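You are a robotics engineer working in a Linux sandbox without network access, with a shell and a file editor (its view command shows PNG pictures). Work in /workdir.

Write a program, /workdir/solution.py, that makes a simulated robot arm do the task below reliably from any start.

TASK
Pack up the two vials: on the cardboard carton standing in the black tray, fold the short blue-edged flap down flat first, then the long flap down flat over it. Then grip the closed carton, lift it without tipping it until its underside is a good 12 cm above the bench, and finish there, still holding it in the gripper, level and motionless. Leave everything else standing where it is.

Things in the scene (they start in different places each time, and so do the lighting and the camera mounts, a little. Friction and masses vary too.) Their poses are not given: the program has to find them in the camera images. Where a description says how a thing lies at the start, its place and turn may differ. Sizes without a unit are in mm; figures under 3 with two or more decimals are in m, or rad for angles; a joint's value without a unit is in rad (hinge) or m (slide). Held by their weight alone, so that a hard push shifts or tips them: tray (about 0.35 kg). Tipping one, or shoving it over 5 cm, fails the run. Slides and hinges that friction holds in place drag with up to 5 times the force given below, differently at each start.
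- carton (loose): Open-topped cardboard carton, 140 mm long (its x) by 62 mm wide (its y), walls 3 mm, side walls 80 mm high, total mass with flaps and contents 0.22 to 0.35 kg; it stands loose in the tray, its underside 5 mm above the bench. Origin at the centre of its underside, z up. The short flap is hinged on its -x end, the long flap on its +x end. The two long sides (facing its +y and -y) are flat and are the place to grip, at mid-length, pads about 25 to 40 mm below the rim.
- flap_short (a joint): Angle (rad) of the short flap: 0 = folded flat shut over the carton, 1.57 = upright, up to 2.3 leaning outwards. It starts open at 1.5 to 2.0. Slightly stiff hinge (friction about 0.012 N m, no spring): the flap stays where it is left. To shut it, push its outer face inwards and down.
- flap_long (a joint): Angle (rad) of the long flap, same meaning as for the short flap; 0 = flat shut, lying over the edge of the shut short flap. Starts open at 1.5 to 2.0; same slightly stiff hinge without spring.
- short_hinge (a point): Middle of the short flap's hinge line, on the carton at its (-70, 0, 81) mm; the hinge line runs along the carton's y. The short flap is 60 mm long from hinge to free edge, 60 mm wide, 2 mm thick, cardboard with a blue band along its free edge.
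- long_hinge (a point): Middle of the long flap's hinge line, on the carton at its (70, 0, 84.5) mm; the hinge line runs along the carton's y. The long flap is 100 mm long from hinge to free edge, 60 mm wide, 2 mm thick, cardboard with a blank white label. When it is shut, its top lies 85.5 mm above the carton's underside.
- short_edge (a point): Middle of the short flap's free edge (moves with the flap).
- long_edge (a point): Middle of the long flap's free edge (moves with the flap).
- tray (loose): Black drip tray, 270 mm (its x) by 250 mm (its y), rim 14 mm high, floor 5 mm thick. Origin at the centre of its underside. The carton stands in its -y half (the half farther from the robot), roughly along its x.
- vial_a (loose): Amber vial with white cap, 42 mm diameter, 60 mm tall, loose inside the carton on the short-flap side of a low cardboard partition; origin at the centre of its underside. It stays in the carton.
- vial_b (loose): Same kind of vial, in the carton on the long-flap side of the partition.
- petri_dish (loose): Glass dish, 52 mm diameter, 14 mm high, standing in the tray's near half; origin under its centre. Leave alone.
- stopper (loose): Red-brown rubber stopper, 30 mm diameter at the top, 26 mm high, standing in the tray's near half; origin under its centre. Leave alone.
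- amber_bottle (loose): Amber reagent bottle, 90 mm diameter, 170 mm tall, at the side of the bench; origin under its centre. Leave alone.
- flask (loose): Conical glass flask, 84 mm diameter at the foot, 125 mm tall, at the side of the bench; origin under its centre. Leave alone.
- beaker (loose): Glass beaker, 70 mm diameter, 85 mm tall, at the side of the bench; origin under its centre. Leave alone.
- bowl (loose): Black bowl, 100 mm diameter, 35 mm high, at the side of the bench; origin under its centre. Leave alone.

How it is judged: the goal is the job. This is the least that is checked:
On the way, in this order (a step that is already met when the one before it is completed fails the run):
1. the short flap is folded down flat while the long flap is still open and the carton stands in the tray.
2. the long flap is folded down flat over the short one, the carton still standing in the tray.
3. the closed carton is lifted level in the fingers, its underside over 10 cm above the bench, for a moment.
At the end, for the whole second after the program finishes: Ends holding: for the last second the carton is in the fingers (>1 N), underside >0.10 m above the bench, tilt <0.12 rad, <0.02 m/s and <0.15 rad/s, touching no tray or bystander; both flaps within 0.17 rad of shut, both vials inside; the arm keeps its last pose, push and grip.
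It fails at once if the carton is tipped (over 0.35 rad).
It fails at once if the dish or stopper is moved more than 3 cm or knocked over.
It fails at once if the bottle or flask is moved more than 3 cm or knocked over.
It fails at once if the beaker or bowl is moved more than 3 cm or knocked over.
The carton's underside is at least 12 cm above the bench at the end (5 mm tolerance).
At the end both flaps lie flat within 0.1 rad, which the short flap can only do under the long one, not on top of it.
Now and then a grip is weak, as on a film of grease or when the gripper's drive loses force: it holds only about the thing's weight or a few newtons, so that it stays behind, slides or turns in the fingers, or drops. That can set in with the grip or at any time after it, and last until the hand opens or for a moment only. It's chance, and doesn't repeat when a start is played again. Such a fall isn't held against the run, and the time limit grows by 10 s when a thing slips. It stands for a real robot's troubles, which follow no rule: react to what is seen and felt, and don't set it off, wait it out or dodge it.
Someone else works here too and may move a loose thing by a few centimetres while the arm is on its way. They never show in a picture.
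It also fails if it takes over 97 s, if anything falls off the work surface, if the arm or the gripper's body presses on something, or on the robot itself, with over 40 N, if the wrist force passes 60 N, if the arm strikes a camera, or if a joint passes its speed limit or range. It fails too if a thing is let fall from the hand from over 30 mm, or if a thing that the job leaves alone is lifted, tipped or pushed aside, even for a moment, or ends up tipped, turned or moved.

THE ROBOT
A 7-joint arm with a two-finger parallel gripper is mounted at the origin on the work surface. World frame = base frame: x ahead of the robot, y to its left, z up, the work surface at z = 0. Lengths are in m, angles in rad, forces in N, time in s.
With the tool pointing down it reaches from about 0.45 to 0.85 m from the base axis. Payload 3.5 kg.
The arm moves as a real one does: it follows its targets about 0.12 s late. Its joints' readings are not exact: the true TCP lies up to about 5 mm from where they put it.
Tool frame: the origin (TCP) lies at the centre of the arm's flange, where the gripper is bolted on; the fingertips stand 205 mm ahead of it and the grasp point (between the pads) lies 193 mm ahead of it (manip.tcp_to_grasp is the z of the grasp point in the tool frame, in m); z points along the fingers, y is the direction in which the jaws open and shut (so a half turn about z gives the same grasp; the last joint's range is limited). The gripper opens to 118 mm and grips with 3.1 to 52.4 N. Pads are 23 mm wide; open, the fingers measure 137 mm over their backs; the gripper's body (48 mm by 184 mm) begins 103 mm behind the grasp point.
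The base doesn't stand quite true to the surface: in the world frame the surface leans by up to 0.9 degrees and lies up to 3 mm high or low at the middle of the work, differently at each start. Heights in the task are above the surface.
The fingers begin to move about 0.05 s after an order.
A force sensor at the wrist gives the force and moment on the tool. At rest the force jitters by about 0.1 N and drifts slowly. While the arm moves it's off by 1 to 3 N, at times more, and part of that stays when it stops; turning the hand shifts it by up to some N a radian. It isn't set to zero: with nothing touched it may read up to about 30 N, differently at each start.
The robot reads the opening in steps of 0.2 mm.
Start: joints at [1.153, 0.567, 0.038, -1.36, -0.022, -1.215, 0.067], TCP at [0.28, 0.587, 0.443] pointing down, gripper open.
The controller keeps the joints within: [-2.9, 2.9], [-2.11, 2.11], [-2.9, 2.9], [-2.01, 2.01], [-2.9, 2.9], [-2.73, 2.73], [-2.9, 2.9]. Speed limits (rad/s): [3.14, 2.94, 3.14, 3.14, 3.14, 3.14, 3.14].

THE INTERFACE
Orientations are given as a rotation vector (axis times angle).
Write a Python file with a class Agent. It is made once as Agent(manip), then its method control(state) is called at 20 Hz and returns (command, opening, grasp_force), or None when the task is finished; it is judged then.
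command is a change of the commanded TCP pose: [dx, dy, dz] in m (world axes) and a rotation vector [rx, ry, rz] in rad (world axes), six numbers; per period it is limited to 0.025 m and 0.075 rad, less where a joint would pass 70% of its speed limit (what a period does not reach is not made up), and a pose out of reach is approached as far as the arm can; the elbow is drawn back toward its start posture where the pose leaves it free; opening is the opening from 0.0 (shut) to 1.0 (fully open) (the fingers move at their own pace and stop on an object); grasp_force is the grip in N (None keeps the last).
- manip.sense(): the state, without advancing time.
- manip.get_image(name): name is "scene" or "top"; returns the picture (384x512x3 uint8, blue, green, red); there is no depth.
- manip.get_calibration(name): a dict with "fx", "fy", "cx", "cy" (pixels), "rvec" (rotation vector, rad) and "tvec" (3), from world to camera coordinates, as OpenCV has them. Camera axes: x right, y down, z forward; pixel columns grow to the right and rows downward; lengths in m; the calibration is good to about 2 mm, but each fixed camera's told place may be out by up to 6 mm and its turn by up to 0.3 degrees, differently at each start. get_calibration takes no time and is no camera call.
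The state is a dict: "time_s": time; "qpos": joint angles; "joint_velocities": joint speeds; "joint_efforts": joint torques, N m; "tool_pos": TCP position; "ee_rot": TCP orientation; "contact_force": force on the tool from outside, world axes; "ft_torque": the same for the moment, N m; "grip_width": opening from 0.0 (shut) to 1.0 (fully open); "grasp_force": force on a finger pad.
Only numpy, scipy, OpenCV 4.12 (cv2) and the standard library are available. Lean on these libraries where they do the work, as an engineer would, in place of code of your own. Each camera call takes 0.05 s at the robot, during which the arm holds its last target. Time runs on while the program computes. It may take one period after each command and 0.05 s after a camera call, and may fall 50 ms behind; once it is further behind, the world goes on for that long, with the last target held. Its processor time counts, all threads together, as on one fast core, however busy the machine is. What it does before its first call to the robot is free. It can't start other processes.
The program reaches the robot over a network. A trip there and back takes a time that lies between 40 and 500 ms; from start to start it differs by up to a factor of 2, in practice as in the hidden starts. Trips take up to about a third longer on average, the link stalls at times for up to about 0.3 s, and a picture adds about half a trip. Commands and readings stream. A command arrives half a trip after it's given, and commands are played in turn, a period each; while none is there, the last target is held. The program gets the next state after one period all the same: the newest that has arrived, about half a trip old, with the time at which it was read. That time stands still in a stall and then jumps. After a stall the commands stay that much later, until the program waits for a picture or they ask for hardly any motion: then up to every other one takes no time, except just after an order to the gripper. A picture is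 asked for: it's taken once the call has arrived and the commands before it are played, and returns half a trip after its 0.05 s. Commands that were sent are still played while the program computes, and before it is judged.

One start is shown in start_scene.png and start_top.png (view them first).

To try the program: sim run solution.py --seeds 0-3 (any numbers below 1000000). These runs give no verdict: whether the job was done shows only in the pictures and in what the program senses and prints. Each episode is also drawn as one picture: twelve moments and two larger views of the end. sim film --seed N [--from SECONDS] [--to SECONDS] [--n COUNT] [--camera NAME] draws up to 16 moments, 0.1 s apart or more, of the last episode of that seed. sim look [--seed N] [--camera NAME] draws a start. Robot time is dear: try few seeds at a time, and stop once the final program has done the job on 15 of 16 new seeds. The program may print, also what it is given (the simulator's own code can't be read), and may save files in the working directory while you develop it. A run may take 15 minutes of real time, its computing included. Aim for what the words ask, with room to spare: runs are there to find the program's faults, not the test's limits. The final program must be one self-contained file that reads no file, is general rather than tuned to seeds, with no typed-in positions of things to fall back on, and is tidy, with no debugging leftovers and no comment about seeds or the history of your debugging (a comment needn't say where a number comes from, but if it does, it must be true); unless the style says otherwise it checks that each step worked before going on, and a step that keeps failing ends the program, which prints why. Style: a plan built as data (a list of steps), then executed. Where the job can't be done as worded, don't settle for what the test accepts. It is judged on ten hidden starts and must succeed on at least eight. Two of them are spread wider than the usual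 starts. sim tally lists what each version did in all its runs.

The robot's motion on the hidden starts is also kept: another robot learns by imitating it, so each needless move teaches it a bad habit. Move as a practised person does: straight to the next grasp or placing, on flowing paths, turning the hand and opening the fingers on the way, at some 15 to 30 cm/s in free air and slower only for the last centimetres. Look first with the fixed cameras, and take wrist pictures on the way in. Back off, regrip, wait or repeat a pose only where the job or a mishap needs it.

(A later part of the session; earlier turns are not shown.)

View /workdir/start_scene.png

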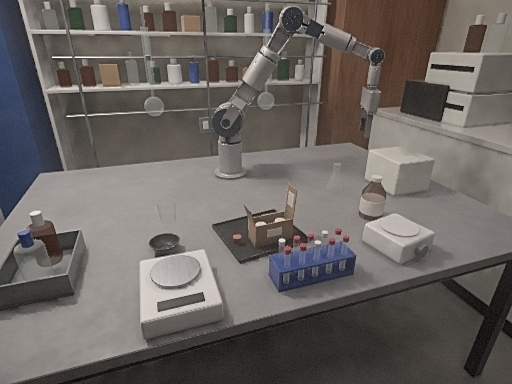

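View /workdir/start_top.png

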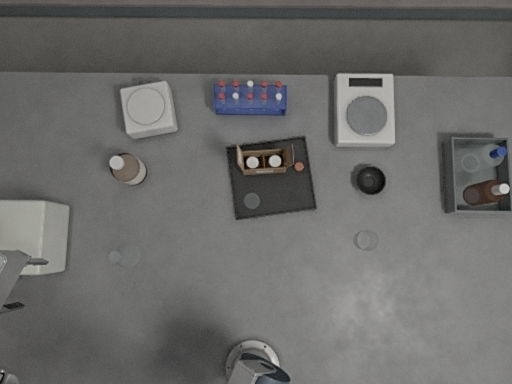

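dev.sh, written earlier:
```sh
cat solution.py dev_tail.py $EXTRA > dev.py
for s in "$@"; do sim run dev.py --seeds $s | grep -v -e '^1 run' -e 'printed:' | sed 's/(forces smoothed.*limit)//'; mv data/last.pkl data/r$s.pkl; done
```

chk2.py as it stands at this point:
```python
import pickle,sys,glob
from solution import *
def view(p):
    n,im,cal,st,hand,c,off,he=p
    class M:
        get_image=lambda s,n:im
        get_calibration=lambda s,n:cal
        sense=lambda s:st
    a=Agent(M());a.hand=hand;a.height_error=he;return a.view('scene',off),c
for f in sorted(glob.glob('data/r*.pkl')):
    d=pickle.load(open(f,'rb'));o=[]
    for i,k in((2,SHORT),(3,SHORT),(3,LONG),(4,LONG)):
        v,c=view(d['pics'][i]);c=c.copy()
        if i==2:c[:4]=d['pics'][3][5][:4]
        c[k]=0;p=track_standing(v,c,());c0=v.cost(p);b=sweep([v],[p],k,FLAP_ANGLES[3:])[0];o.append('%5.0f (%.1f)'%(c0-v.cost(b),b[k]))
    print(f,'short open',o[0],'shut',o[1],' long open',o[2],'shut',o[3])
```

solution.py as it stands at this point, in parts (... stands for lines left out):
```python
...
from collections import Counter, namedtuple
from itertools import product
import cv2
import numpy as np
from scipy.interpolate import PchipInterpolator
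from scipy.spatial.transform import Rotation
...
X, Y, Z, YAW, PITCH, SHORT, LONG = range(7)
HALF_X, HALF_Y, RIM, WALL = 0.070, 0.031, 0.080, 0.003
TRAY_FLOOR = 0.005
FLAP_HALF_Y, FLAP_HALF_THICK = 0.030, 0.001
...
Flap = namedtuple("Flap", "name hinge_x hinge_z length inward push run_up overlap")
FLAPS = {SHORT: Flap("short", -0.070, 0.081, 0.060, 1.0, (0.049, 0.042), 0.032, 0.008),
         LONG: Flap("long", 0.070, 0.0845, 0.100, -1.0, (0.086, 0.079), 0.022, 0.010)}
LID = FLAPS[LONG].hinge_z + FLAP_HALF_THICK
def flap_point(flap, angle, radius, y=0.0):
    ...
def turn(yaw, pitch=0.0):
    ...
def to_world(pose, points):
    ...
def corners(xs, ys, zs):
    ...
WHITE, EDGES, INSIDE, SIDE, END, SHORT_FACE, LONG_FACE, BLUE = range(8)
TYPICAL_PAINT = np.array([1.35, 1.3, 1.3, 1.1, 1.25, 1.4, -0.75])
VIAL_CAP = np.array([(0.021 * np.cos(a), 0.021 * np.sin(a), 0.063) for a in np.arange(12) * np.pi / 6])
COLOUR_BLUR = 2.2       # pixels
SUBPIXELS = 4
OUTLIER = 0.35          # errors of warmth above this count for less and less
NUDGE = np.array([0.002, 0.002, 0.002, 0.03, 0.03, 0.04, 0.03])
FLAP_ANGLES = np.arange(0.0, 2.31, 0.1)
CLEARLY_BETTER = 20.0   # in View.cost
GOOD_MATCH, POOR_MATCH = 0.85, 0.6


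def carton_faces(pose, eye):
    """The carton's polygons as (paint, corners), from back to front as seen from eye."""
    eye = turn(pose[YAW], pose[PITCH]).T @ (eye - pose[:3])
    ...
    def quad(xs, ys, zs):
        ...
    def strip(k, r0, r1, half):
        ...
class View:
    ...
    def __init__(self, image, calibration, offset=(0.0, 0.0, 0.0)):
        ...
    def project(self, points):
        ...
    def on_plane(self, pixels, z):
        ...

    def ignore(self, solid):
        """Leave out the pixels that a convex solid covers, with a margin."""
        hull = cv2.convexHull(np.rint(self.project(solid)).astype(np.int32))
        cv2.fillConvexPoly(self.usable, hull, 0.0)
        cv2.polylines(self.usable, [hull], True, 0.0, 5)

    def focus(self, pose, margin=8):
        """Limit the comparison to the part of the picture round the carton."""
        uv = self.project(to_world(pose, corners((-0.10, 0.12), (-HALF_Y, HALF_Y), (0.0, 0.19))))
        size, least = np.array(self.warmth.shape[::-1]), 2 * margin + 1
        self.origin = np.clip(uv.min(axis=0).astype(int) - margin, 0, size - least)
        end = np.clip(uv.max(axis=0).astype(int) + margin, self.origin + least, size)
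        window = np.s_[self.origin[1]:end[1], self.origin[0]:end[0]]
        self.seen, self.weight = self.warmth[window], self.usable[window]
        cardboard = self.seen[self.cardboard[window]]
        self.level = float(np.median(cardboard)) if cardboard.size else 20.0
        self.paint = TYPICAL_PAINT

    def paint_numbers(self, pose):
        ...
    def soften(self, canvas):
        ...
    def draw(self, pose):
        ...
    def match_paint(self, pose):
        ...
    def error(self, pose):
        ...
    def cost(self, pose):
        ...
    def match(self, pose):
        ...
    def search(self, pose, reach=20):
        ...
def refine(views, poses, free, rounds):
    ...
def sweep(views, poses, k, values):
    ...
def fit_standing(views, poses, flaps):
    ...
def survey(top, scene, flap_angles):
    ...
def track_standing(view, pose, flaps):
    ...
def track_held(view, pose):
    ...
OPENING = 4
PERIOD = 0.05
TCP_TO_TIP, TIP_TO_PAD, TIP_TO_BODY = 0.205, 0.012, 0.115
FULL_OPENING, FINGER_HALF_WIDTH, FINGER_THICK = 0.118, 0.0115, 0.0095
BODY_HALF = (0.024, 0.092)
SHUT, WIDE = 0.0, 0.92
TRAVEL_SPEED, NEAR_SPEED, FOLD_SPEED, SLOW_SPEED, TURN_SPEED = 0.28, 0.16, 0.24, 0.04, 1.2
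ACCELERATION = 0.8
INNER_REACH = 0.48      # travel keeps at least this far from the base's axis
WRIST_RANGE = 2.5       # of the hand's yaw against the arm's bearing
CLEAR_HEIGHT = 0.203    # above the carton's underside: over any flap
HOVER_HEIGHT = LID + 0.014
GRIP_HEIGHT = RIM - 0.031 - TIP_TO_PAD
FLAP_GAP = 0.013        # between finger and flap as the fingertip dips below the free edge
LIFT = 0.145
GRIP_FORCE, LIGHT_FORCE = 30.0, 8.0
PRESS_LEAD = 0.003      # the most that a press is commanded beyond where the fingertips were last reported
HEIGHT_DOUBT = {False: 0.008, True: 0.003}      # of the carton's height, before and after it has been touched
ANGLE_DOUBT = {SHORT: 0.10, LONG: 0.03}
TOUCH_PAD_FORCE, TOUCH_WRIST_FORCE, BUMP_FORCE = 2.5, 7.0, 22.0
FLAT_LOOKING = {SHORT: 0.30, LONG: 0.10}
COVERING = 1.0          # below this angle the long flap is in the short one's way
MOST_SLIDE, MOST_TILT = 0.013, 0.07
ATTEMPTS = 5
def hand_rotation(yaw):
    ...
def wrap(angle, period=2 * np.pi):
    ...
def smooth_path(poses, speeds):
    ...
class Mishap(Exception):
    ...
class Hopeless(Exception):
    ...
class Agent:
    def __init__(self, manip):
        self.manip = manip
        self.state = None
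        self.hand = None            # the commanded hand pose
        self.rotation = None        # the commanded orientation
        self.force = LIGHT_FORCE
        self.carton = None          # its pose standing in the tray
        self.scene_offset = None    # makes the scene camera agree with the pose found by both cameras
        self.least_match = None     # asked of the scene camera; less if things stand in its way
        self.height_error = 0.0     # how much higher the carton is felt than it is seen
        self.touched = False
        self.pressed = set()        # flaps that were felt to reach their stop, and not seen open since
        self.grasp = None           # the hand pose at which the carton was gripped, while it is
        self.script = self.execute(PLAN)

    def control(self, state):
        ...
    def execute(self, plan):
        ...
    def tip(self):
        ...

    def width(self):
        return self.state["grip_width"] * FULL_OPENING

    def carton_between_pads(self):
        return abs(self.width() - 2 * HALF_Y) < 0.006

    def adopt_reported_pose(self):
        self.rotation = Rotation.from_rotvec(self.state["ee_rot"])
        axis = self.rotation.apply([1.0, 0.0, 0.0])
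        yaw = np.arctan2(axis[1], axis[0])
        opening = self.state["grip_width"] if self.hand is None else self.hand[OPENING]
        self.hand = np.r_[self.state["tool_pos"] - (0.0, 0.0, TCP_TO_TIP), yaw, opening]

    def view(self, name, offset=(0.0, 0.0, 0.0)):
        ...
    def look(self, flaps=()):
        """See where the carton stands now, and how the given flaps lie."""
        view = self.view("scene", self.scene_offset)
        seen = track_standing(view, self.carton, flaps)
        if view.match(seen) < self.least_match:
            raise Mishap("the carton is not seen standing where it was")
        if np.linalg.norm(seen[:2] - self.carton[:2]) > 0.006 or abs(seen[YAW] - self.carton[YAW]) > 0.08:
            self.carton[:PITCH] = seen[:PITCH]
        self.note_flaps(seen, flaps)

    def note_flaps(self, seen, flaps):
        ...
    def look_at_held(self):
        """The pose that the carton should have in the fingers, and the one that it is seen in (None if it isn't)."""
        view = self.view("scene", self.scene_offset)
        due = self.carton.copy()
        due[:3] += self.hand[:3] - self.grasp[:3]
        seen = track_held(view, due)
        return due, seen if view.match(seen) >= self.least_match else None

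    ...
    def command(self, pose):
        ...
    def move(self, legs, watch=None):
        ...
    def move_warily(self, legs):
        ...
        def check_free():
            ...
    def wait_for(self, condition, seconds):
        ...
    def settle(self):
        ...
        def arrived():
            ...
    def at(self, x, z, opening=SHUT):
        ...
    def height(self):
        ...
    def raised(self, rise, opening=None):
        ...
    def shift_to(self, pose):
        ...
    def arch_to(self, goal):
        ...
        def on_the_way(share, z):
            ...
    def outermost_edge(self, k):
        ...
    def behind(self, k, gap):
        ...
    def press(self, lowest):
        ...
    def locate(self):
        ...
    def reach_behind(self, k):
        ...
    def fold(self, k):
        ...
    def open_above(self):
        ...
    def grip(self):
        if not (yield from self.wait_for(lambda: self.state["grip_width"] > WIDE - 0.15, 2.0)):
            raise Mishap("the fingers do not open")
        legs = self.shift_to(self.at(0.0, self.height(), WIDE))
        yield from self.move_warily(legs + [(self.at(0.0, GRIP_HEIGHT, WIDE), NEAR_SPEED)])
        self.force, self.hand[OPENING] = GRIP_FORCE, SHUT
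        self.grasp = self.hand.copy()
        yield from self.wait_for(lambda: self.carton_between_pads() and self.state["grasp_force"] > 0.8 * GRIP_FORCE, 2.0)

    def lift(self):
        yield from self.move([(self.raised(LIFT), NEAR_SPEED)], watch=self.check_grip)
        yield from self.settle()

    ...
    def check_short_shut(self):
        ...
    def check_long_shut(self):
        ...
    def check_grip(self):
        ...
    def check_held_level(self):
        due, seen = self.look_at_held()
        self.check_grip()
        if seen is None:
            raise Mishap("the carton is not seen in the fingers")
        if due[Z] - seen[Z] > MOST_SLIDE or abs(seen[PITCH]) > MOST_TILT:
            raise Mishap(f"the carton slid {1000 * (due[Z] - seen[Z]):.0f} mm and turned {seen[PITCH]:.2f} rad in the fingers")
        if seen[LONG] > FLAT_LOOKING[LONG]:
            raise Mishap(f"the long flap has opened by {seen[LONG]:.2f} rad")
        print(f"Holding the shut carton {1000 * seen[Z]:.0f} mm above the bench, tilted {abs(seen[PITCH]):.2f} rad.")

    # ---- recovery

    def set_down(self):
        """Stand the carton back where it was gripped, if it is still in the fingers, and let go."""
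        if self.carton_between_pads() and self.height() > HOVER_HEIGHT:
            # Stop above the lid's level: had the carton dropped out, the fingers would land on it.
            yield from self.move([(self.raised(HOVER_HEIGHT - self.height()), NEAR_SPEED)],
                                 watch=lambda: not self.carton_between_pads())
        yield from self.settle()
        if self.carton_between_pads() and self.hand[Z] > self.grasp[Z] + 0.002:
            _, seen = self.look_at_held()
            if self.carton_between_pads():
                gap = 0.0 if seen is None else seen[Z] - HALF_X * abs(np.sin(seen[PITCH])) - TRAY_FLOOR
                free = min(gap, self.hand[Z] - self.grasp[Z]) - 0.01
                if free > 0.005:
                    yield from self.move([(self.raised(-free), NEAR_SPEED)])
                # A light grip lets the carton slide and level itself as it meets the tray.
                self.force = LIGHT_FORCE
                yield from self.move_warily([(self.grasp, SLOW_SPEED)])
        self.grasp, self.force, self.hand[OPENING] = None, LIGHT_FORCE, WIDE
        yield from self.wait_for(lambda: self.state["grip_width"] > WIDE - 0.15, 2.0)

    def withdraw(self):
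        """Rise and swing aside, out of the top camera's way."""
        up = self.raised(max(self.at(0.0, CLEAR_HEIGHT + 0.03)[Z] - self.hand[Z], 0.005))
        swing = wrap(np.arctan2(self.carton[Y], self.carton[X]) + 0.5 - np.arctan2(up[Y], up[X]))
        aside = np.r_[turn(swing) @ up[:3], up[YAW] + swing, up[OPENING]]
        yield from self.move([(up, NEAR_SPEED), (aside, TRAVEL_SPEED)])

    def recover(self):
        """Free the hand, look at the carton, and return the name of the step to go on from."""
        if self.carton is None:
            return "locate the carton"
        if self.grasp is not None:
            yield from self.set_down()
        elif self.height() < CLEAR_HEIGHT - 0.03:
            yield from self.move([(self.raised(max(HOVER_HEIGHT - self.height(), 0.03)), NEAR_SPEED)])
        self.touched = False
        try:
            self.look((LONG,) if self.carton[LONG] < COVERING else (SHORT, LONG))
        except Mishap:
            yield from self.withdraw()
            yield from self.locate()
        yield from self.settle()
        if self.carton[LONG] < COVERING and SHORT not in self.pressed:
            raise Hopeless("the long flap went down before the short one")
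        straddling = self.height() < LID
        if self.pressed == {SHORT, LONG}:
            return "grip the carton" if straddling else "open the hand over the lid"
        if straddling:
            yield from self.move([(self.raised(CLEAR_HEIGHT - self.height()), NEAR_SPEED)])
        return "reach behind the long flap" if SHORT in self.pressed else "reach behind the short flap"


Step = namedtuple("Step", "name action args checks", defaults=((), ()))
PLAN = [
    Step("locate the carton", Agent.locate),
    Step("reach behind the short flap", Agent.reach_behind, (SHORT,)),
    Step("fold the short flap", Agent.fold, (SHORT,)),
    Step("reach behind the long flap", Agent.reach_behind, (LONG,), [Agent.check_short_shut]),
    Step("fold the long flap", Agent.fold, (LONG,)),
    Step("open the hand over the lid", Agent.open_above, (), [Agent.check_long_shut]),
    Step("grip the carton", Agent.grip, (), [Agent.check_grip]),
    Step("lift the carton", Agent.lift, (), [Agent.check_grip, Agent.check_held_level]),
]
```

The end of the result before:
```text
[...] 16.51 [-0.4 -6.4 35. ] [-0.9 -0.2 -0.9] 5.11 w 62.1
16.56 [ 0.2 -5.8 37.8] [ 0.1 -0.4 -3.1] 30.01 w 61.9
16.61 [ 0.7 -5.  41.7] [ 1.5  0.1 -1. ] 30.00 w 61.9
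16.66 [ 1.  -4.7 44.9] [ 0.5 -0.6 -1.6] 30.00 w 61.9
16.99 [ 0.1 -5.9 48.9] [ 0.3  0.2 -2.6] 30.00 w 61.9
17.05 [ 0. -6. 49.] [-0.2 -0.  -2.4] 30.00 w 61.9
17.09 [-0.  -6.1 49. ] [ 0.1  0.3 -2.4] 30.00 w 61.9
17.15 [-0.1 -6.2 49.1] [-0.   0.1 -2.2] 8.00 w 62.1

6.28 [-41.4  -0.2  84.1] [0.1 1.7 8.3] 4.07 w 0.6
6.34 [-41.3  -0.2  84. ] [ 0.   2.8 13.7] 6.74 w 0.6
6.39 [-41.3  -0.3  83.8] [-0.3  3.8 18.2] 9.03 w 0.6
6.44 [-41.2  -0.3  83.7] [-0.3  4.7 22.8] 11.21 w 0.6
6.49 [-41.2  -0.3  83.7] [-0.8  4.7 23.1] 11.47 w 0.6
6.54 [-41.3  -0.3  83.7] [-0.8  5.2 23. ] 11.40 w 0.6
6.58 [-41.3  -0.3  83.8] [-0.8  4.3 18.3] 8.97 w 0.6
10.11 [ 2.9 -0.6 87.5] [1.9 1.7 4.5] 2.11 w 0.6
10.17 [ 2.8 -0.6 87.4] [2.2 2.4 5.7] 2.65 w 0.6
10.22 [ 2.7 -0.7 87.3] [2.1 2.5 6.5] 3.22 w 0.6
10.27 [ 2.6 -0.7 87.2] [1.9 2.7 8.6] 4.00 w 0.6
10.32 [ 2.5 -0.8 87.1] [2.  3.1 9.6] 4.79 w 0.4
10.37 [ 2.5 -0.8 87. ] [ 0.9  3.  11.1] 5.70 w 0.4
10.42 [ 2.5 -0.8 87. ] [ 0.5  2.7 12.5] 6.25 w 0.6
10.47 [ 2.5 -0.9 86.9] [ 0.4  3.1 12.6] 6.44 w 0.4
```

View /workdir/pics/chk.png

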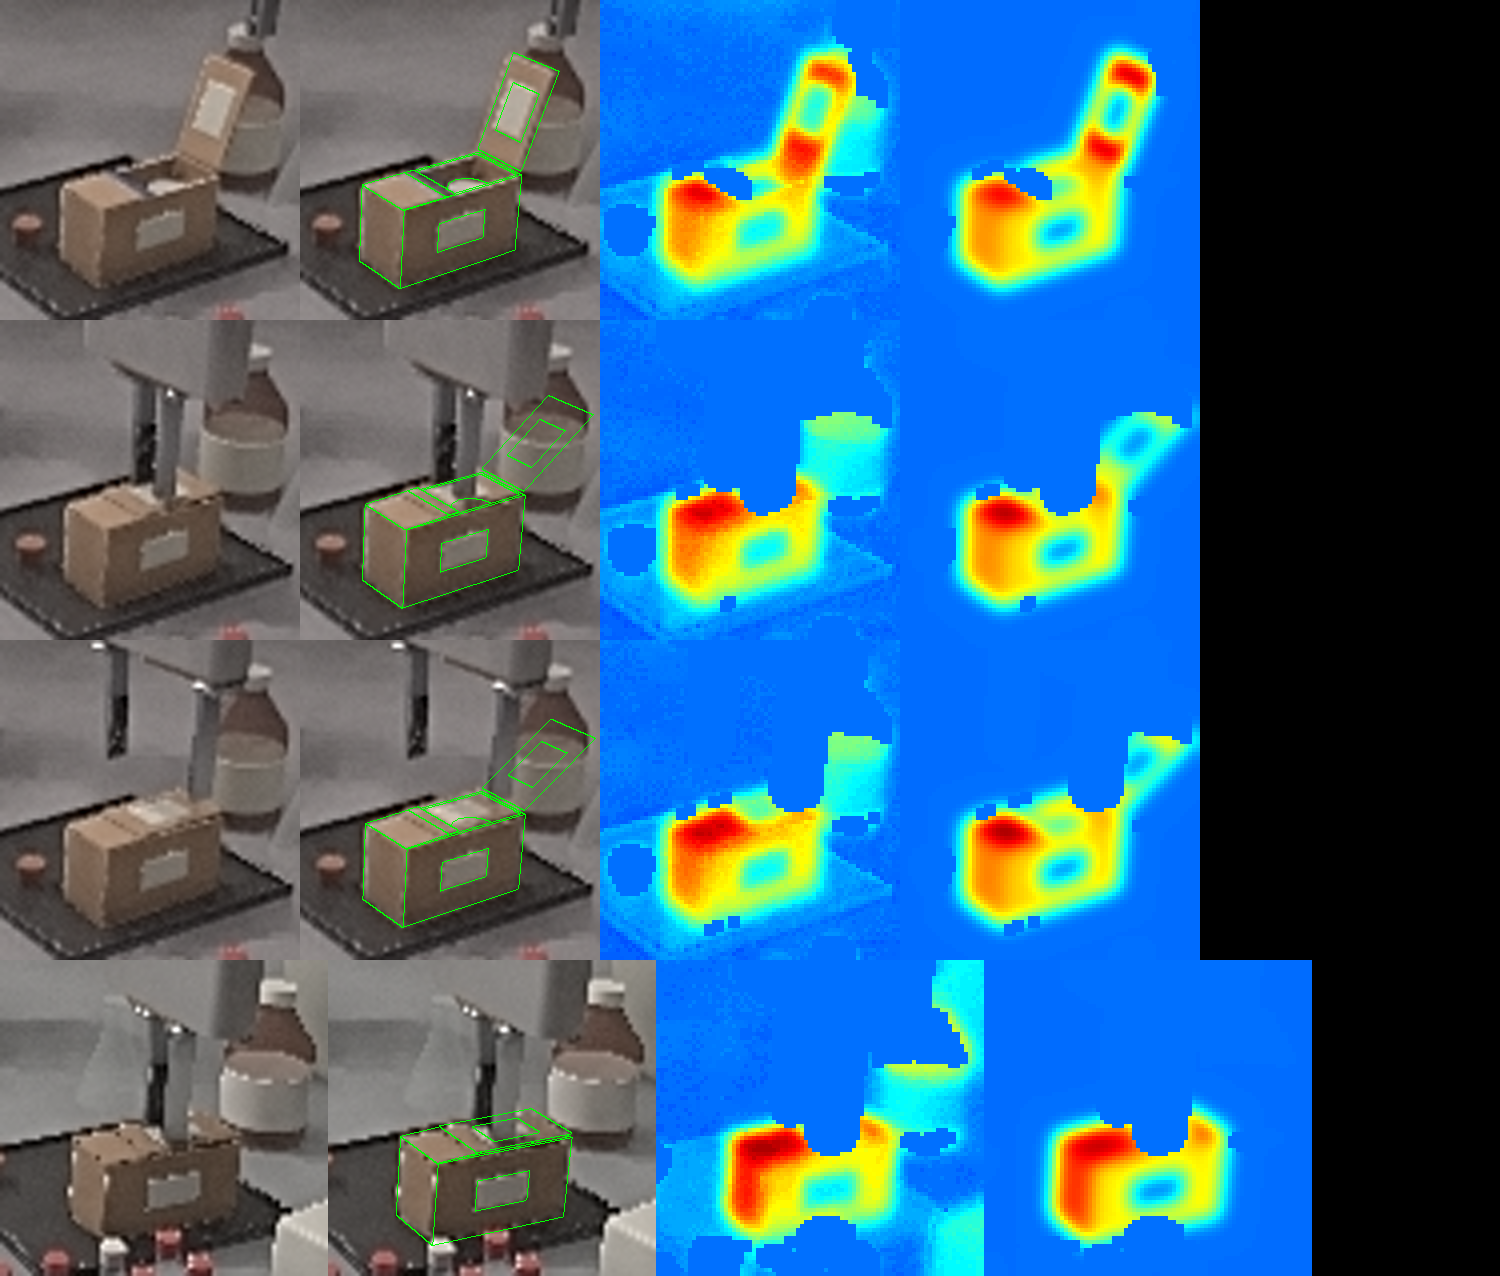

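```bash
cd /workdir; python3 - <<'E'
s=open('solution.py').read()
def rep(a,b):
    global s
    assert s.count(a)==1,a
    s=s.replace(a,b)
rep('''    def focus(self, pose''','''    def drop_clutter(self):
        """Treat as grey whatever is warm but not close to a patch of cardboard colour, such as a cream label."""
        patches = cv2.morphologyEx(self.cardboard.astype(np.uint8), cv2.MORPH_OPEN, np.ones((3, 3)))
        distance = cv2.distanceTransform(1 - patches, cv2.DIST_L2, 3)
        self.warmth = np.minimum(self.warmth, self.warmth * np.clip((6.0 - distance) / 3.0, 0.0, 1.0))

    def focus(self, pose''')
rep('''        view = self.view("scene", self.scene_offset)
        seen = track_standing''','''        view = self.view("scene", self.scene_offset)
        view.drop_clutter()
        seen = track_standing''')
rep('''        view = self.view("scene", self.scene_offset)
        due =''','''        view = self.view("scene", self.scene_offset)
        view.drop_clutter()
        due =''')
rep("np.arange(0.0, 2.31, 0.1)","np.arange(0.0, 2.01, 0.1)")
open('solution.py','w').write(s)
E
cat > chk3.py <<'E'
import pickle,sys,glob
from solution import *
def view(p,dc):
    n,im,cal,st,hand,c,off,he=p
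    class M:
        get_image=lambda s,n:im
        get_calibration=lambda s,n:cal
        sense=lambda s:st
    a=Agent(M());a.hand=hand;a.height_error=he;v=a.view('scene',off)
    if dc:v.drop_clutter()
    return v,c
for f in sorted(glob.glob('data/r*.pkl')):
    d=pickle.load(open(f,'rb'));print(f[5:-4].ljust(5),end='')
    for dc in (0,1):
      o=[];m=[];e=[]
      for i,k in((2,SHORT),(3,SHORT),(3,LONG),(4,LONG)):
        v,c=view(d['pics'][i],dc);c=c.copy()
        if i==2:c[:4]=d['pics'][3][5][:4]
        q=track_standing(v,c,());m.append(v.match(q));e.append(q-c)
        c[k]=0;p=track_standing(v,c,());c0=v.cost(p);cs=[]
        for a in FLAP_ANGLES[3:]:p[k]=a;cs.append(v.cost(p))
        o.append('%5.0f'%(c0-min(cs)))
      print('|',*o,'m %.2f'%min(m),'e0 %4.1f %5.2f e3 %4.1f %5.2f'%(1e3*np.hypot(*e[0][:2]),e[0][3],1e3*np.hypot(*e[3][:2]),e[3][3]),end=' ')
    print()
E
python3 chk3.py
```

```text
r1   |   121  -137   595   -67 m 0.95 e0  0.8 -0.00 e3  3.9  0.04 |   116  -134   503   -59 m 0.95 e0  0.9 -0.00 e3  4.9  0.05 
r10  |    98  -157   302  -125 m 0.96 e0  0.4 -0.01 e3  5.9  0.04 |    87  -154   180  -124 m 0.92 e0  0.9 -0.00 e3  6.8  0.07 
r11  |    46   -73   499   -73 m 0.97 e0  1.1  0.01 e3  0.6  0.02 |    35   -78   437   -70 m 0.97 e0  1.1  0.00 e3  1.0  0.01 
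r12  |    28   -87   307   -50 m 0.98 e0  0.6 -0.01 e3  5.2  0.02 |    18   -84   250   -49 m 0.97 e0  1.0 -0.01 e3  5.3  0.02 
r123 |   426   -54   198   -90 m 0.98 e0  0.1 -0.00 e3  0.1  0.00 |   427   -52   144   -86 m 0.98 e0  0.2  0.00 e3  0.3  0.00 
r13  |    71  -109   443  -100 m 0.98 e0  0.8 -0.02 e3  0.9  0.02 |    60  -109   391   -99 m 0.98 e0  0.6 -0.03 e3  0.9  0.02 
r135 |    34   -60   510   -94 m 0.97 e0  0.1  0.00 e3  1.0  0.01 |    36   -68   399   -57 m 0.97 e0  2.6  0.02 e3  4.2  0.03 
r14  |    22   -46   219  -112 m 0.98 e0  1.7 -0.00 e3  4.1  0.02 |    22   -44   233   -90 m 0.97 e0  1.0 -0.00 e3  2.4  0.03 
r165 |   122  -138   553   -52 m 0.93 e0  0.3 -0.01 e3  0.5  0.01 |   122  -142   425   -51 m 0.94 e0  0.4 -0.01 e3  1.1  0.02 
r172 |   116   -48   908    -3 m 0.96 e0  0.7 -0.02 e3  2.2 -0.02 |   109   -47   881   -65 m 0.97 e0  0.9 -0.02 e3  2.4 -0.02 
r175 |   243   -37   197   -53 m 0.99 e0  0.3 -0.01 e3  0.5  0.00 |   246   -38   172   -53 m 0.99 e0  0.3 -0.00 e3  0.4  0.00 
r18  |    61  -141   312   -86 m 0.93 e0  0.4 -0.01 e3  1.5  0.03 |    52  -139   288   -87 m 0.93 e0  0.0 -0.01 e3  1.1  0.02 
r19  |   148   -62   131   -37 m 0.97 e0  0.9 -0.02 e3  1.4  0.01 |   166   -58    87   -69 m 0.98 e0  0.1  0.04 e3  1.6  0.01 
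r2   |    82  -124   454   -98 m 0.95 e0  0.7  0.01 e3  0.7  0.01 |    81  -121   385   -98 m 0.95 e0  0.7  0.01 e3  0.8  0.02 
r20  |   141  -139   774   -77 m 0.98 e0  0.3  0.01 e3  1.7 -0.02 |   133  -143   728   -76 m 0.98 e0  0.4  0.01 e3  1.6 -0.02 
r21  |   209   -77    98   -80 m 0.97 e0  0.2 -0.01 e3  1.0  0.01 |   205   -79    93   -79 m 0.97 e0  0.1 -0.02 e3  1.1  0.01 
r22  |    51   -99   808  -133 m 0.98 e0  0.2  0.00 e3  2.2  0.00 |    39  -106   736  -119 m 0.98 e0  0.7  0.00 e3  2.4  0.00 
r23  |   139   -49   105   -63 m 0.99 e0  0.1  0.01 e3  3.9  0.01 |   131   -49    93   -64 m 0.99 e0  0.1 -0.01 e3  3.9  0.01 
r24  |   271  -133   180  -128 m 0.98 e0  0.1  0.01 e3  1.2 -0.00 |   275  -134   167  -126 m 0.98 e0  0.0 -0.00 e3  1.2  0.00 
r3   |   102  -112   434   -37 m 0.97 e0  0.2  0.00 e3  2.4  0.04 |   100  -108   379   -37 m 0.97 e0  0.3  0.00 e3  2.3  0.04 
r4   |    62  -103   371   -75 m 0.96 e0  0.3  0.02 e3  0.2  0.07 |    51  -119   291   -77 m 0.96 e0  1.4  0.01 e3  0.4  0.07 
r5   |   169  -154   493  -113 m 0.96 e0  0.2 -0.01 e3  0.2  0.00 |   168  -154   415  -109 m 0.96 e0  0.2 -0.01 e3  0.2  0.00 
r6   |   155  -132   770   -76 m 0.94 e0  0.6 -0.01 e3  4.2 -0.02 |   151  -134   658   -79 m 0.95 e0  0.6 -0.00 e3  4.1 -0.02 
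r7   |   143  -157   482   -35 m 0.94 e0  0.1 -0.01 e3  1.7 -0.02 |   141  -156   379   -37 m 0.94 e0  0.2 -0.01 e3  1.7 -0.02 
r8   |   131   -73   712   -58 m 0.96 e0  0.2  0.00 e3  4.4  0.01 |   124   -74   671   -58 m 0.97 e0  0.2  0.00 e3  4.5  0.02 
r9   |    97  -118   362   -85 m 0.96 e0  0.4  0.00 e3  6.7  0.01 |    91  -119   309   -85 m 0.96 e0  0.3 -0.01 e3  6.8  0.01
```

```bash
cd /workdir; python3 - <<'E'
s=open('solution.py').read()
def rep(a,b):
    global s
    assert s.count(a)==1,a
    s=s.replace(a,b)
rep("CLEARLY_BETTER = 20.0","CLEARLY_BETTER = 10.0")
rep('''        self.script = self''','''        self.spoiled = False        # the carton was seen to have moved in this grip
        self.script = self''')
rep('''        self.grasp = self.hand.copy()
''','''        self.grasp, self.spoiled = self.hand.copy(), False
''')
rep('''        yield from self.move([(self.raised(LIFT), NEAR_SPEED)], watch''','''        yield from self.move([(self.raised(self.grasp[Z] + LIFT - self.hand[Z]), NEAR_SPEED)], watch''')
rep('''        """The pose that the carton should have in the fingers, and the one that it is seen in (None if it isn't)."""
''','''        """Look at the carton in the fingers. Returns its pose (None if unseen) and what is wrong (None if nothing)."""
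''')
rep('''        return due, seen if view.match(seen) >= self.least_match else None
''','''        slide, fault = due[Z] - seen[Z], None
        if view.match(seen) < self.least_match:
            seen, fault = None, "the carton is not seen in the fingers"
        elif slide > MOST_SLIDE or abs(seen[PITCH]) > MOST_TILT:
            fault = f"the carton slid {1000 * slide:.0f} mm and turned {seen[PITCH]:.2f} rad in the fingers"
        elif seen[LONG] > FLAT_LOOKING[LONG]:
            fault = f"the long flap has opened by {seen[LONG]:.2f} rad"
        self.spoiled |= fault is not None
        return seen, fault
''')
a=s.index("        due, seen = self.look_at_held()");b=s.index("        print(f\"Holding")
s=s[:a]+'''        seen, fault = self.look_at_held()
        self.check_grip()
        if fault:
            raise Mishap(fault)
'''+s[b:]
rep('''    def adopt_reported_pose''','''    def grip_is_firm(self):
        return self.carton_between_pads() and self.state["grasp_force"] > 0.8 * GRIP_FORCE

    def adopt_reported_pose''')
rep('''self.wait_for(lambda: self.carton_between_pads() and self.state["grasp_force"] > 0.8 * GRIP_FORCE, 2.0)''','self.wait_for(self.grip_is_firm, 1.5)')
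a=s.index("    def set_down");b=s.index("    def withdraw")
s=s[:a]+'''    def lower_and_inspect(self):
        """Bring a doubtfully held carton near the tray. Returns the gap seen under it, or 0 if it isn't held up."""
        if self.carton_between_pads() and self.height() > HOVER_HEIGHT:
            # Stop above the lid's level: should the carton drop out, the fingers would land on it.
            yield from self.move([(self.raised(HOVER_HEIGHT - self.height()), NEAR_SPEED)],
                                 watch=lambda: not self.carton_between_pads())
        yield from self.settle()
        seen = self.look_at_held()[0] if self.carton_between_pads() else None
        return 0.0 if seen is None else seen[Z] - HALF_X * abs(np.sin(seen[PITCH])) - TRAY_FLOOR

    def set_down(self, gap):
        """Stand the carton back where it was gripped, if it is still in the fingers, and let go."""
        rise = self.hand[Z] - self.grasp[Z]
        if self.carton_between_pads() and rise > 0.002:
            if min(gap, rise) > 0.015:
                yield from self.move([(self.raised(0.01 - min(gap, rise)), NEAR_SPEED)])
            # A light grip lets the carton slide and level itself as it meets the tray.
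            self.force = LIGHT_FORCE
            yield from self.move_warily([(self.grasp, SLOW_SPEED)])
        self.grasp, self.force, self.hand[OPENING] = None, LIGHT_FORCE, WIDE
        yield from self.wait_for(lambda: self.state["grip_width"] > WIDE - 0.15, 2.0)

'''+s[b:]
rep('''            yield from self.set_down()
''','''            gap = yield from self.lower_and_inspect()
            if self.grip_is_firm() and not self.spoiled:
                return "lift the carton"
            yield from self.set_down(gap)
''')
rep('"""Free the hand, look at the carton, and return','"""Free the hand unless its grip is sound, look at the carton, and return')
open('solution.py','w').write(s)
E
t(){ echo "$2" > fault.py; cat fault_base.py >> fault.py; echo "=== $2"; EXTRA=fault.py bash dev.sh $1; }
bash dev.sh 172 174
t 158 "MODE='drop';AT=.10;N=1;O=.53"
t 109 "MODE='drop';AT=.001;N=30;O=.54"; sed -n '/^class Mishap/,$p' solution.py
```

```text
seed 172: ran (14.8 s, 0.13 s of it while the program computed)
  peaks : {'wrist_N': 14.25, 'joint_speed': 0.27}
      carton [0.555 0.211 0.005 1.768 0.    1.775 1.921] [-0.001  0.004  0.   ]
      look d [-1.3  0.5] yaw -0.015 [1.775 1.921] m 0.96
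      t 6.2 height err -2.8
      look d [-0.8 -0.5] yaw -0.019 [0.032 1.921] m 0.97
      t 10.1 height err -3.3
      look d [-2.3 -0.4] yaw -0.034 [ 0.032 -0.006] m 0.99
      held d [ 0.  -1.7 -1.2] [ 0.034  0.032 -0.003] m 0.97
    Holding the shut carton 149 mm above the bench, tilted 0.03 rad.
seed 172 drawn, picture: /workdir/pics/film_54_172.png
seed 174: ran (16.96 s, 0.17 s of it while the program computed)
  peaks : {'wrist_N': 15.08, 'joint_speed': 0.26}
      carton [0.61  0.171 0.005 1.897 0.    1.723 1.997] [-0.005 -0.     0.   ]
      look d [-0.7 -0.1] yaw -0.015 [1.723 1.997] m 0.98
      t 7.6 height err -5.4
      look d [-0.3 -0.3] yaw -0.015 [0.021 1.997] m 0.98
      t 11.9 height err -6.2
      look d [-0.3  0. ] yaw -0.004 [ 0.021 -0.043] m 0.99
      held d [0.  3.5 0.1] [-0.005  0.021 -0.068] m 0.99
    Holding the shut carton 150 mm above the bench, tilted 0.00 rad.
seed 174 drawn, picture: /workdir/pics/film_55_174.png
=== MODE='drop';AT=.10;N=1;O=.53
seed 158: ran (16.38 s, 0.2 s of it while the program computed)
  peaks : {'wrist_N': 16.61, 'joint_speed': 0.26}
      carton [0.566 0.179 0.005 1.809 0.    2.031 1.855] [ 0.006 -0.001  0.   ]
      look d [-1.1  0.4] yaw -0.017 [2.031 1.855] m 0.93
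      t 6.3 height err -1.5
      look d [-2.   9.2] yaw -0.002 [0.02  1.855] m 0.95
      t 10.2 height err -1.9
      look d [-1.3 -0.3] yaw 0.017 [ 0.02  -0.035] m 0.99
    12.9 s, lift the carton: the grip is down to 0 N
      held d [ 0.  -2.3 -5.4] [-0.04   0.02  -0.038] m 0.98
      held d [ 0.   0.4 -7.7] [-0.     0.02  -0.041] m 0.94
    Holding the shut carton 142 mm above the bench, tilted 0.00 rad.
seed 158 drawn, picture: /workdir/pics/film_56_158.png
=== MODE='drop';AT=.001;N=30;O=.54
seed 109: ran (18.39 s, 0.12 s of it while the program computed)
  peaks : {'wrist_N': 15.22, 'joint_speed': 0.23}
      carton [0.578 0.159 0.005 1.478 0.    1.652 1.683] [ 0.003 -0.01   0.   ]
      look d [-0.4  0.2] yaw 0.008 [1.652 1.683] m 0.97
      t 6.3 height err 0.4
      look d [ 1.2 -0.6] yaw 0.012 [0.061 1.683] m 0.97
      t 10.3 height err -0.4
      look d [ 1.2 -1. ] yaw 0.070 [0.061 0.032] m 0.99
    12.5 s, lift the carton: the grip is down to 0 N
      held d [  0.   -2.3 -28. ] [-0.019  0.061  0.025] m 0.98
      look d [-6.  -0.2] yaw 0.101 [0.061 0.025] m 0.98
      held d [ 0.  -4.5  2.6] [ 0.019  0.061 -0.003] m 0.99
    Holding the shut carton 153 mm above the bench, tilted 0.02 rad.
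seed 109 drawn, picture: /workdir/pics/film_57_109.png
class Mishap(Exception):
    """A step went wrong; the plan is taken up again from what the carton then looks like."""


class Hopeless(Exception):
    """The job cannot be finished from here."""


class Agent:
    def __init__(self, manip):
        self.manip = manip
        self.state = None
        self.hand = None            # the commanded hand pose
        self.rotation = None        # the commanded orientation
        self.force = LIGHT_FORCE
        self.carton = None          # its pose standing in the tray
        self.scene_offset = None    # makes the scene camera agree with the pose found by both cameras
        self.least_match = None     # asked of the scene camera; less if things stand in its way
        self.height_error = 0.0     # how much higher the carton is felt than it is seen
        self.touched = False
        self.pressed = set()        # flaps that were felt to reach their stop, and not seen open since
        self.grasp = None           # the hand pose at which the carton was gripped, while it is
        self.spoiled = False        # the carton was seen to have moved in this grip
        self.script = self.execute(PLAN)

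    def control(self, state):
        self.state = state
        return next(self.script, None)

    def execute(self, plan):
        """Run the steps in order. After a mishap, recover and go on from the first step still needed."""
        self.adopt_reported_pose()
        names = [step.name for step in plan]
        failures = Counter()
        index, recovering = 0, False
        while index < len(plan):
            try:
                if recovering:
                    index = names.index((yield from self.recover()))
                    recovering = False
                step = plan[index]
                yield from step.action(self, *step.args)
                for check in step.checks:
                    check(self)
                index += 1
            except (Mishap, Hopeless) as trouble:
                print(f"{self.state['time_s']:.1f} s, {names[index]}: {trouble}")
                failures[index] += 1
                if isinstance(trouble, Hopeless) or failures[index] >= ATTEMPTS:
                    print("Giving up.")
                    return
                recovering = True

    # ---- sensing

    def tip(self):
        return self.state["tool_pos"] + Rotation.from_rotvec(self.state["ee_rot"]).apply([0.0, 0.0, TCP_TO_TIP])

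    def width(self):
        return self.state["grip_width"] * FULL_OPENING

    def carton_between_pads(self):
        return abs(self.width() - 2 * HALF_Y) < 0.006

    def grip_is_firm(self):
        return self.carton_between_pads() and self.state["grasp_force"] > 0.8 * GRIP_FORCE

    def adopt_reported_pose(self):
        self.rotation = Rotation.from_rotvec(self.state["ee_rot"])
        axis = self.rotation.apply([1.0, 0.0, 0.0])
        yaw = np.arctan2(axis[1], axis[0])
        opening = self.state["grip_width"] if self.hand is None else self.hand[OPENING]
        self.hand = np.r_[self.state["tool_pos"] - (0.0, 0.0, TCP_TO_TIP), yaw, opening]

    def view(self, name, offset=(0.0, 0.0, 0.0)):
        """Take a picture and blank out the hand in it."""
        view = View(self.manip.get_image(name), self.manip.get_calibration(name), offset)
        self.state = self.manip.sense()
        gap, across = self.width() / 2, (-FINGER_HALF_WIDTH, FINGER_HALF_WIDTH)
        solids = [corners(across, (side * gap, side * (gap + FINGER_THICK)), (0.0, TIP_TO_BODY)) for side in (-1, 1)]
        solids.append(corners(*[(-half, half) for half in BODY_HALF], (TIP_TO_BODY, TCP_TO_TIP)))
        for solid in solids:
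            view.ignore(solid @ turn(self.hand[YAW]).T + self.tip() - (0.0, 0.0, self.height_error))
        return view

    def look(self, flaps=()):
        """See where the carton stands now, and how the given flaps lie."""
        view = self.view("scene", self.scene_offset)
        view.drop_clutter()
        seen = track_standing(view, self.carton, flaps)
        if view.match(seen) < self.least_match:
            raise Mishap("the carton is not seen standing where it was")
        if np.linalg.norm(seen[:2] - self.carton[:2]) > 0.006 or abs(seen[YAW] - self.carton[YAW]) > 0.08:
            self.carton[:PITCH] = seen[:PITCH]
        self.note_flaps(seen, flaps)

    def note_flaps(self, seen, flaps):
        for k in flaps:
            self.carton[k] = seen[k]
            covered = k == SHORT and seen[LONG] < COVERING
            if seen[k] > FLAT_LOOKING[k] and not covered:
                self.pressed.discard(k)

    def look_at_held(self):
        """Look at the carton in the fingers. Returns its pose (None if unseen) and what is wrong (None if nothing)."""
        view = self.view("scene", self.scene_offset)
        view.drop_clutter()
        due = self.carton.copy()
        due[:3] += self.hand[:3] - self.grasp[:3]
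        seen = track_held(view, due)
        slide, fault = due[Z] - seen[Z], None
        if view.match(seen) < self.least_match:
            seen, fault = None, "the carton is not seen in the fingers"
        elif slide > MOST_SLIDE or abs(seen[PITCH]) > MOST_TILT:
            fault = f"the carton slid {1000 * slide:.0f} mm and turned {seen[PITCH]:.2f} rad in the fingers"
        elif seen[LONG] > FLAT_LOOKING[LONG]:
            fault = f"the long flap has opened by {seen[LONG]:.2f} rad"
        self.spoiled |= fault is not None
        return seen, fault

    # ---- moving

    def command(self, pose):
        rotation = hand_rotation(pose[YAW])
        change = np.r_[pose[:3] - self.hand[:3], (rotation * self.rotation.inv()).as_rotvec()]
        self.hand, self.rotation = np.array(pose), rotation
        return change, float(np.clip(pose[OPENING], 0.0, 1.0)), self.force

    def move(self, legs, watch=None):
        """Pass smoothly through legs, a list of (hand pose, speed). watch may stop the move, by returning True."""
        for pose in smooth_path([self.hand] + [pose for pose, _ in legs], [speed for _, speed in legs]):
            yield self.command(pose)
            if watch and watch():
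                return

    def move_warily(self, legs):
        """Move, but stop if the wrist feels more than a flap's or a light grip's drag."""
        start_force = self.state["contact_force"].copy()

        def check_free():
            if np.linalg.norm(self.state["contact_force"] - start_force) > BUMP_FORCE:
                raise Mishap("the hand ran into something")

        yield from self.move(legs, check_free)

    def wait_for(self, condition, seconds):
        for _ in range(round(seconds / PERIOD)):
            if condition():
                return True
            yield self.command(self.hand)
        return condition()

    def settle(self):
        """Let the arm catch up. If it can't, go on from where it is."""
        def arrived():
            return np.linalg.norm(self.tip() - self.hand[:3]) < 0.006

        if not (yield from self.wait_for(arrived, 1.5)):
            self.adopt_reported_pose()

    def at(self, x, z, opening=SHUT):
        """The hand pose over the carton's middle line at its (x, z), with the jaws across the carton."""
        point = to_world(self.carton, (x, 0.0, z + self.height_error))
        return np.r_[point, self.hand[YAW] + wrap(self.carton[YAW] - self.hand[YAW], np.pi), opening]

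    def height(self):
        """Of the commanded fingertips above the standing carton's underside."""
        return self.hand[Z] - self.carton[Z] - self.height_error

    def raised(self, rise, opening=None):
        return np.r_[self.hand[:3] + (0.0, 0.0, rise), self.hand[YAW], self.hand[OPENING] if opening is None else opening]

    def shift_to(self, pose):
        """The leg that follows a carton that has moved; none if it hasn't."""
        return [(pose, NEAR_SPEED)] if np.linalg.norm(pose[:2] - self.hand[:2]) > 0.008 else []

    def arch_to(self, goal):
        """Legs that lead to goal over the tops of the flaps."""
        clear = self.at(0.0, CLEAR_HEIGHT)[Z]
        span = max(np.linalg.norm(goal[:2] - self.hand[:2]), 1e-3)
        ramp = min(0.07 / span, 0.38)

        def on_the_way(share, z):
            pose = self.hand + share * (goal - self.hand)
            pose[:2] *= max(1.0, INNER_REACH / np.linalg.norm(pose[:2]))
            pose[Z] = z
            return pose

        legs = []
        if self.hand[Z] < clear - 0.02:
            legs += [(self.raised(0.015), NEAR_SPEED), (on_the_way(ramp, clear), TRAVEL_SPEED)]
        if span > 0.3:
            legs.append((on_the_way(0.5, max(clear, self.hand[Z])), TRAVEL_SPEED))
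        if goal[Z] < clear - 0.005:
            legs.append((on_the_way(1.0 - ramp, clear), TRAVEL_SPEED))
        return legs + [(goal, TRAVEL_SPEED)]

    def outermost_edge(self, k):
        """A flap's free edge, were the flap to lean out as far as it may for all that was seen."""
        return flap_point(FLAPS[k], max(self.carton[k] + ANGLE_DOUBT[k], np.pi / 2), FLAPS[k].length)

    def behind(self, k, gap):
        """The carton's x at which the fingers stand outside a flap, with the given gap."""
        return self.outermost_edge(k)[0] - FLAPS[k].inward * (FINGER_HALF_WIDTH + gap)

    def press(self, lowest):
        """Creep down until something firm is felt; returns the fingertips' height then."""
        start_z, start_force = self.hand[Z], self.state["contact_force"][2]
        for _ in range(round(8.0 / PERIOD)):
            z = self.tip()[2]
            if (self.state["grasp_force"] > TOUCH_PAD_FORCE
                    or self.state["contact_force"][2] - start_force > TOUCH_WRIST_FORCE):
                return z
            if z < lowest:
                break
            room = self.hand[Z] - (min(z, start_z) - PRESS_LEAD)
            yield self.command(self.raised(-np.clip(room / 2, 0.0, 0.001)))
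        raise Mishap("no flap was felt under the fingers")

    # ---- the steps

    def locate(self):
        """Find the carton with both cameras. The arm must be out of the top camera's way."""
        flap_angles = (1.75, 1.75) if self.carton is None else self.carton[SHORT:]
        found = survey(self.view("top"), self.view("scene"), flap_angles)
        if found is None:
            raise Mishap("no upright carton is seen")
        self.carton, self.scene_offset, scene_match = found
        self.least_match = min(GOOD_MATCH, scene_match - 0.1)
        self.note_flaps(self.carton, (SHORT, LONG))
        yield self.command(self.hand)

    def reach_behind(self, k):
        """Bring the shut fingers above the outer side of a flap, and look again: the carton may have moved."""
        height = min(FLAPS[k].hinge_z + FLAPS[k].length + 0.022, CLEAR_HEIGHT - 0.004)
        goal = self.at(self.behind(k, FLAPS[k].run_up), height)
        twist = goal[YAW] - np.arctan2(goal[Y], goal[X])
        if k == SHORT and abs(twist) > WRIST_RANGE:
            goal[YAW] -= np.copysign(np.pi, twist)
        yield from self.move(self.arch_to(goal))
        self.look(self.pressed - {k})
        yield from self.settle()

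    def fold(self, k):
        """Come down behind a flap, sweep it round its hinge and press it onto its stop."""
        flap, doubt = FLAPS[k], HEIGHT_DOUBT[self.touched]
        shut_top = flap.hinge_z + FLAP_HALF_THICK
        legs = self.shift_to(self.at(self.behind(k, flap.run_up), self.height()))
        legs.append((self.at(self.behind(k, FLAP_GAP), self.outermost_edge(k)[2] - flap.overlap), FOLD_SPEED))
        last_angle = np.arcsin((FLAP_HALF_THICK + doubt) / flap.push[1])
        for angle, radius in zip(np.linspace(np.pi / 2, last_angle, 6), np.linspace(*flap.push, 6)):
            x, _, z = flap_point(flap, angle, radius)
            legs.append((self.at(x - flap.inward * (FINGER_HALF_WIDTH + FLAP_HALF_THICK), z), FOLD_SPEED))
        yield from self.move_warily(legs)
        due = self.at(0.0, shut_top)[Z]
        felt = yield from self.press(due - doubt - 0.005)
        if felt - due > doubt + 0.003:
            raise Mishap(f"the {flap.name} flap stops {1000 * (felt - due):.0f} mm short of flat")
        self.height_error += felt - due
        self.touched = True
        self.pressed.add(k)
        self.carton[k] = 0.0

    def open_above(self):
        """Open the fingers just over the lid, and look at the long flap and at where the carton stands."""
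        hover = self.at(0.0, HOVER_HEIGHT, WIDE)
        legs = [(self.raised(0.006), NEAR_SPEED)] if self.height() < HOVER_HEIGHT - 0.008 else []
        yield from self.move(legs + [(hover, NEAR_SPEED)])
        self.look((LONG,))
        yield from self.settle()

    def grip(self):
        if not (yield from self.wait_for(lambda: self.state["grip_width"] > WIDE - 0.15, 2.0)):
            raise Mishap("the fingers do not open")
        legs = self.shift_to(self.at(0.0, self.height(), WIDE))
        yield from self.move_warily(legs + [(self.at(0.0, GRIP_HEIGHT, WIDE), NEAR_SPEED)])
        self.force, self.hand[OPENING] = GRIP_FORCE, SHUT
        self.grasp, self.spoiled = self.hand.copy(), False
        yield from self.wait_for(self.grip_is_firm, 1.5)

    def lift(self):
        yield from self.move([(self.raised(self.grasp[Z] + LIFT - self.hand[Z]), NEAR_SPEED)], watch=self.check_grip)
        yield from self.settle()

    # ---- the checks

    def check_short_shut(self):
        if SHORT not in self.pressed:
            raise Mishap(f"the short flap is open by {self.carton[SHORT]:.2f} rad")

    def check_long_shut(self):
        if LONG not in self.pressed:
            raise Mishap(f"the long flap is open by {self.carton[LONG]:.2f} rad")

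    def check_grip(self):
        if not self.carton_between_pads():
            raise Mishap(f"the carton is not between the pads, which are {1000 * self.width():.0f} mm apart")
        if self.state["grasp_force"] < 0.5 * GRIP_FORCE:
            raise Mishap(f"the grip is down to {self.state['grasp_force']:.0f} N")

    def check_held_level(self):
        seen, fault = self.look_at_held()
        self.check_grip()
        if fault:
            raise Mishap(fault)
        print(f"Holding the shut carton {1000 * seen[Z]:.0f} mm above the bench, tilted {abs(seen[PITCH]):.2f} rad.")

    # ---- recovery

    def lower_and_inspect(self):
        """Bring a doubtfully held carton near the tray. Returns the gap seen under it, or 0 if it isn't held up."""
        if self.carton_between_pads() and self.height() > HOVER_HEIGHT:
            # Stop above the lid's level: should the carton drop out, the fingers would land on it.
            yield from self.move([(self.raised(HOVER_HEIGHT - self.height()), NEAR_SPEED)],
                                 watch=lambda: not self.carton_between_pads())
        yield from self.settle()
        seen = self.look_at_held()[0] if self.carton_between_pads() else None
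        return 0.0 if seen is None else seen[Z] - HALF_X * abs(np.sin(seen[PITCH])) - TRAY_FLOOR

    def set_down(self, gap):
        """Stand the carton back where it was gripped, if it is still in the fingers, and let go."""
        rise = self.hand[Z] - self.grasp[Z]
        if self.carton_between_pads() and rise > 0.002:
            if min(gap, rise) > 0.015:
                yield from self.move([(self.raised(0.01 - min(gap, rise)), NEAR_SPEED)])
            # A light grip lets the carton slide and level itself as it meets the tray.
            self.force = LIGHT_FORCE
            yield from self.move_warily([(self.grasp, SLOW_SPEED)])
        self.grasp, self.force, self.hand[OPENING] = None, LIGHT_FORCE, WIDE
        yield from self.wait_for(lambda: self.state["grip_width"] > WIDE - 0.15, 2.0)

    def withdraw(self):
        """Rise and swing aside, out of the top camera's way."""
        up = self.raised(max(self.at(0.0, CLEAR_HEIGHT + 0.03)[Z] - self.hand[Z], 0.005))
        swing = wrap(np.arctan2(self.carton[Y], self.carton[X]) + 0.5 - np.arctan2(up[Y], up[X]))
        aside = np.r_[turn(swing) @ up[:3], up[YAW] + swing, up[OPENING]]
        yield from self.move([(up, NEAR_SPEED), (aside, TRAVEL_SPEED)])

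    def recover(self):
        """Free the hand unless its grip is sound, look at the carton, and return the name of the step to go on from."""
        if self.carton is None:
            return "locate the carton"
        if self.grasp is not None:
            gap = yield from self.lower_and_inspect()
            if self.grip_is_firm() and not self.spoiled:
                return "lift the carton"
            yield from self.set_down(gap)
        elif self.height() < CLEAR_HEIGHT - 0.03:
            yield from self.move([(self.raised(max(HOVER_HEIGHT - self.height(), 0.03)), NEAR_SPEED)])
        self.touched = False
        try:
            self.look((LONG,) if self.carton[LONG] < COVERING else (SHORT, LONG))
        except Mishap:
            yield from self.withdraw()
            yield from self.locate()
        yield from self.settle()
        if self.carton[LONG] < COVERING and SHORT not in self.pressed:
            raise Hopeless("the long flap went down before the short one")
        straddling = self.height() < LID
        if self.pressed == {SHORT, LONG}:
            return "grip the carton" if straddling else "open the hand over the lid"
        if straddling:
            yield from self.move([(self.raised(CLEAR_HEIGHT - self.height()), NEAR_SPEED)])
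        return "reach behind the long flap" if SHORT in self.pressed else "reach behind the short flap"


Step = namedtuple("Step", "name action args checks", defaults=((), ()))
PLAN = [
    Step("locate the carton", Agent.locate),
    Step("reach behind the short flap", Agent.reach_behind, (SHORT,)),
    Step("fold the short flap", Agent.fold, (SHORT,)),
    Step("reach behind the long flap", Agent.reach_behind, (LONG,), [Agent.check_short_shut]),
    Step("fold the long flap", Agent.fold, (LONG,)),
    Step("open the hand over the lid", Agent.open_above, (), [Agent.check_long_shut]),
    Step("grip the carton", Agent.grip, (), [Agent.check_grip]),
    Step("lift the carton", Agent.lift, (), [Agent.check_grip, Agent.check_held_level]),
]
```

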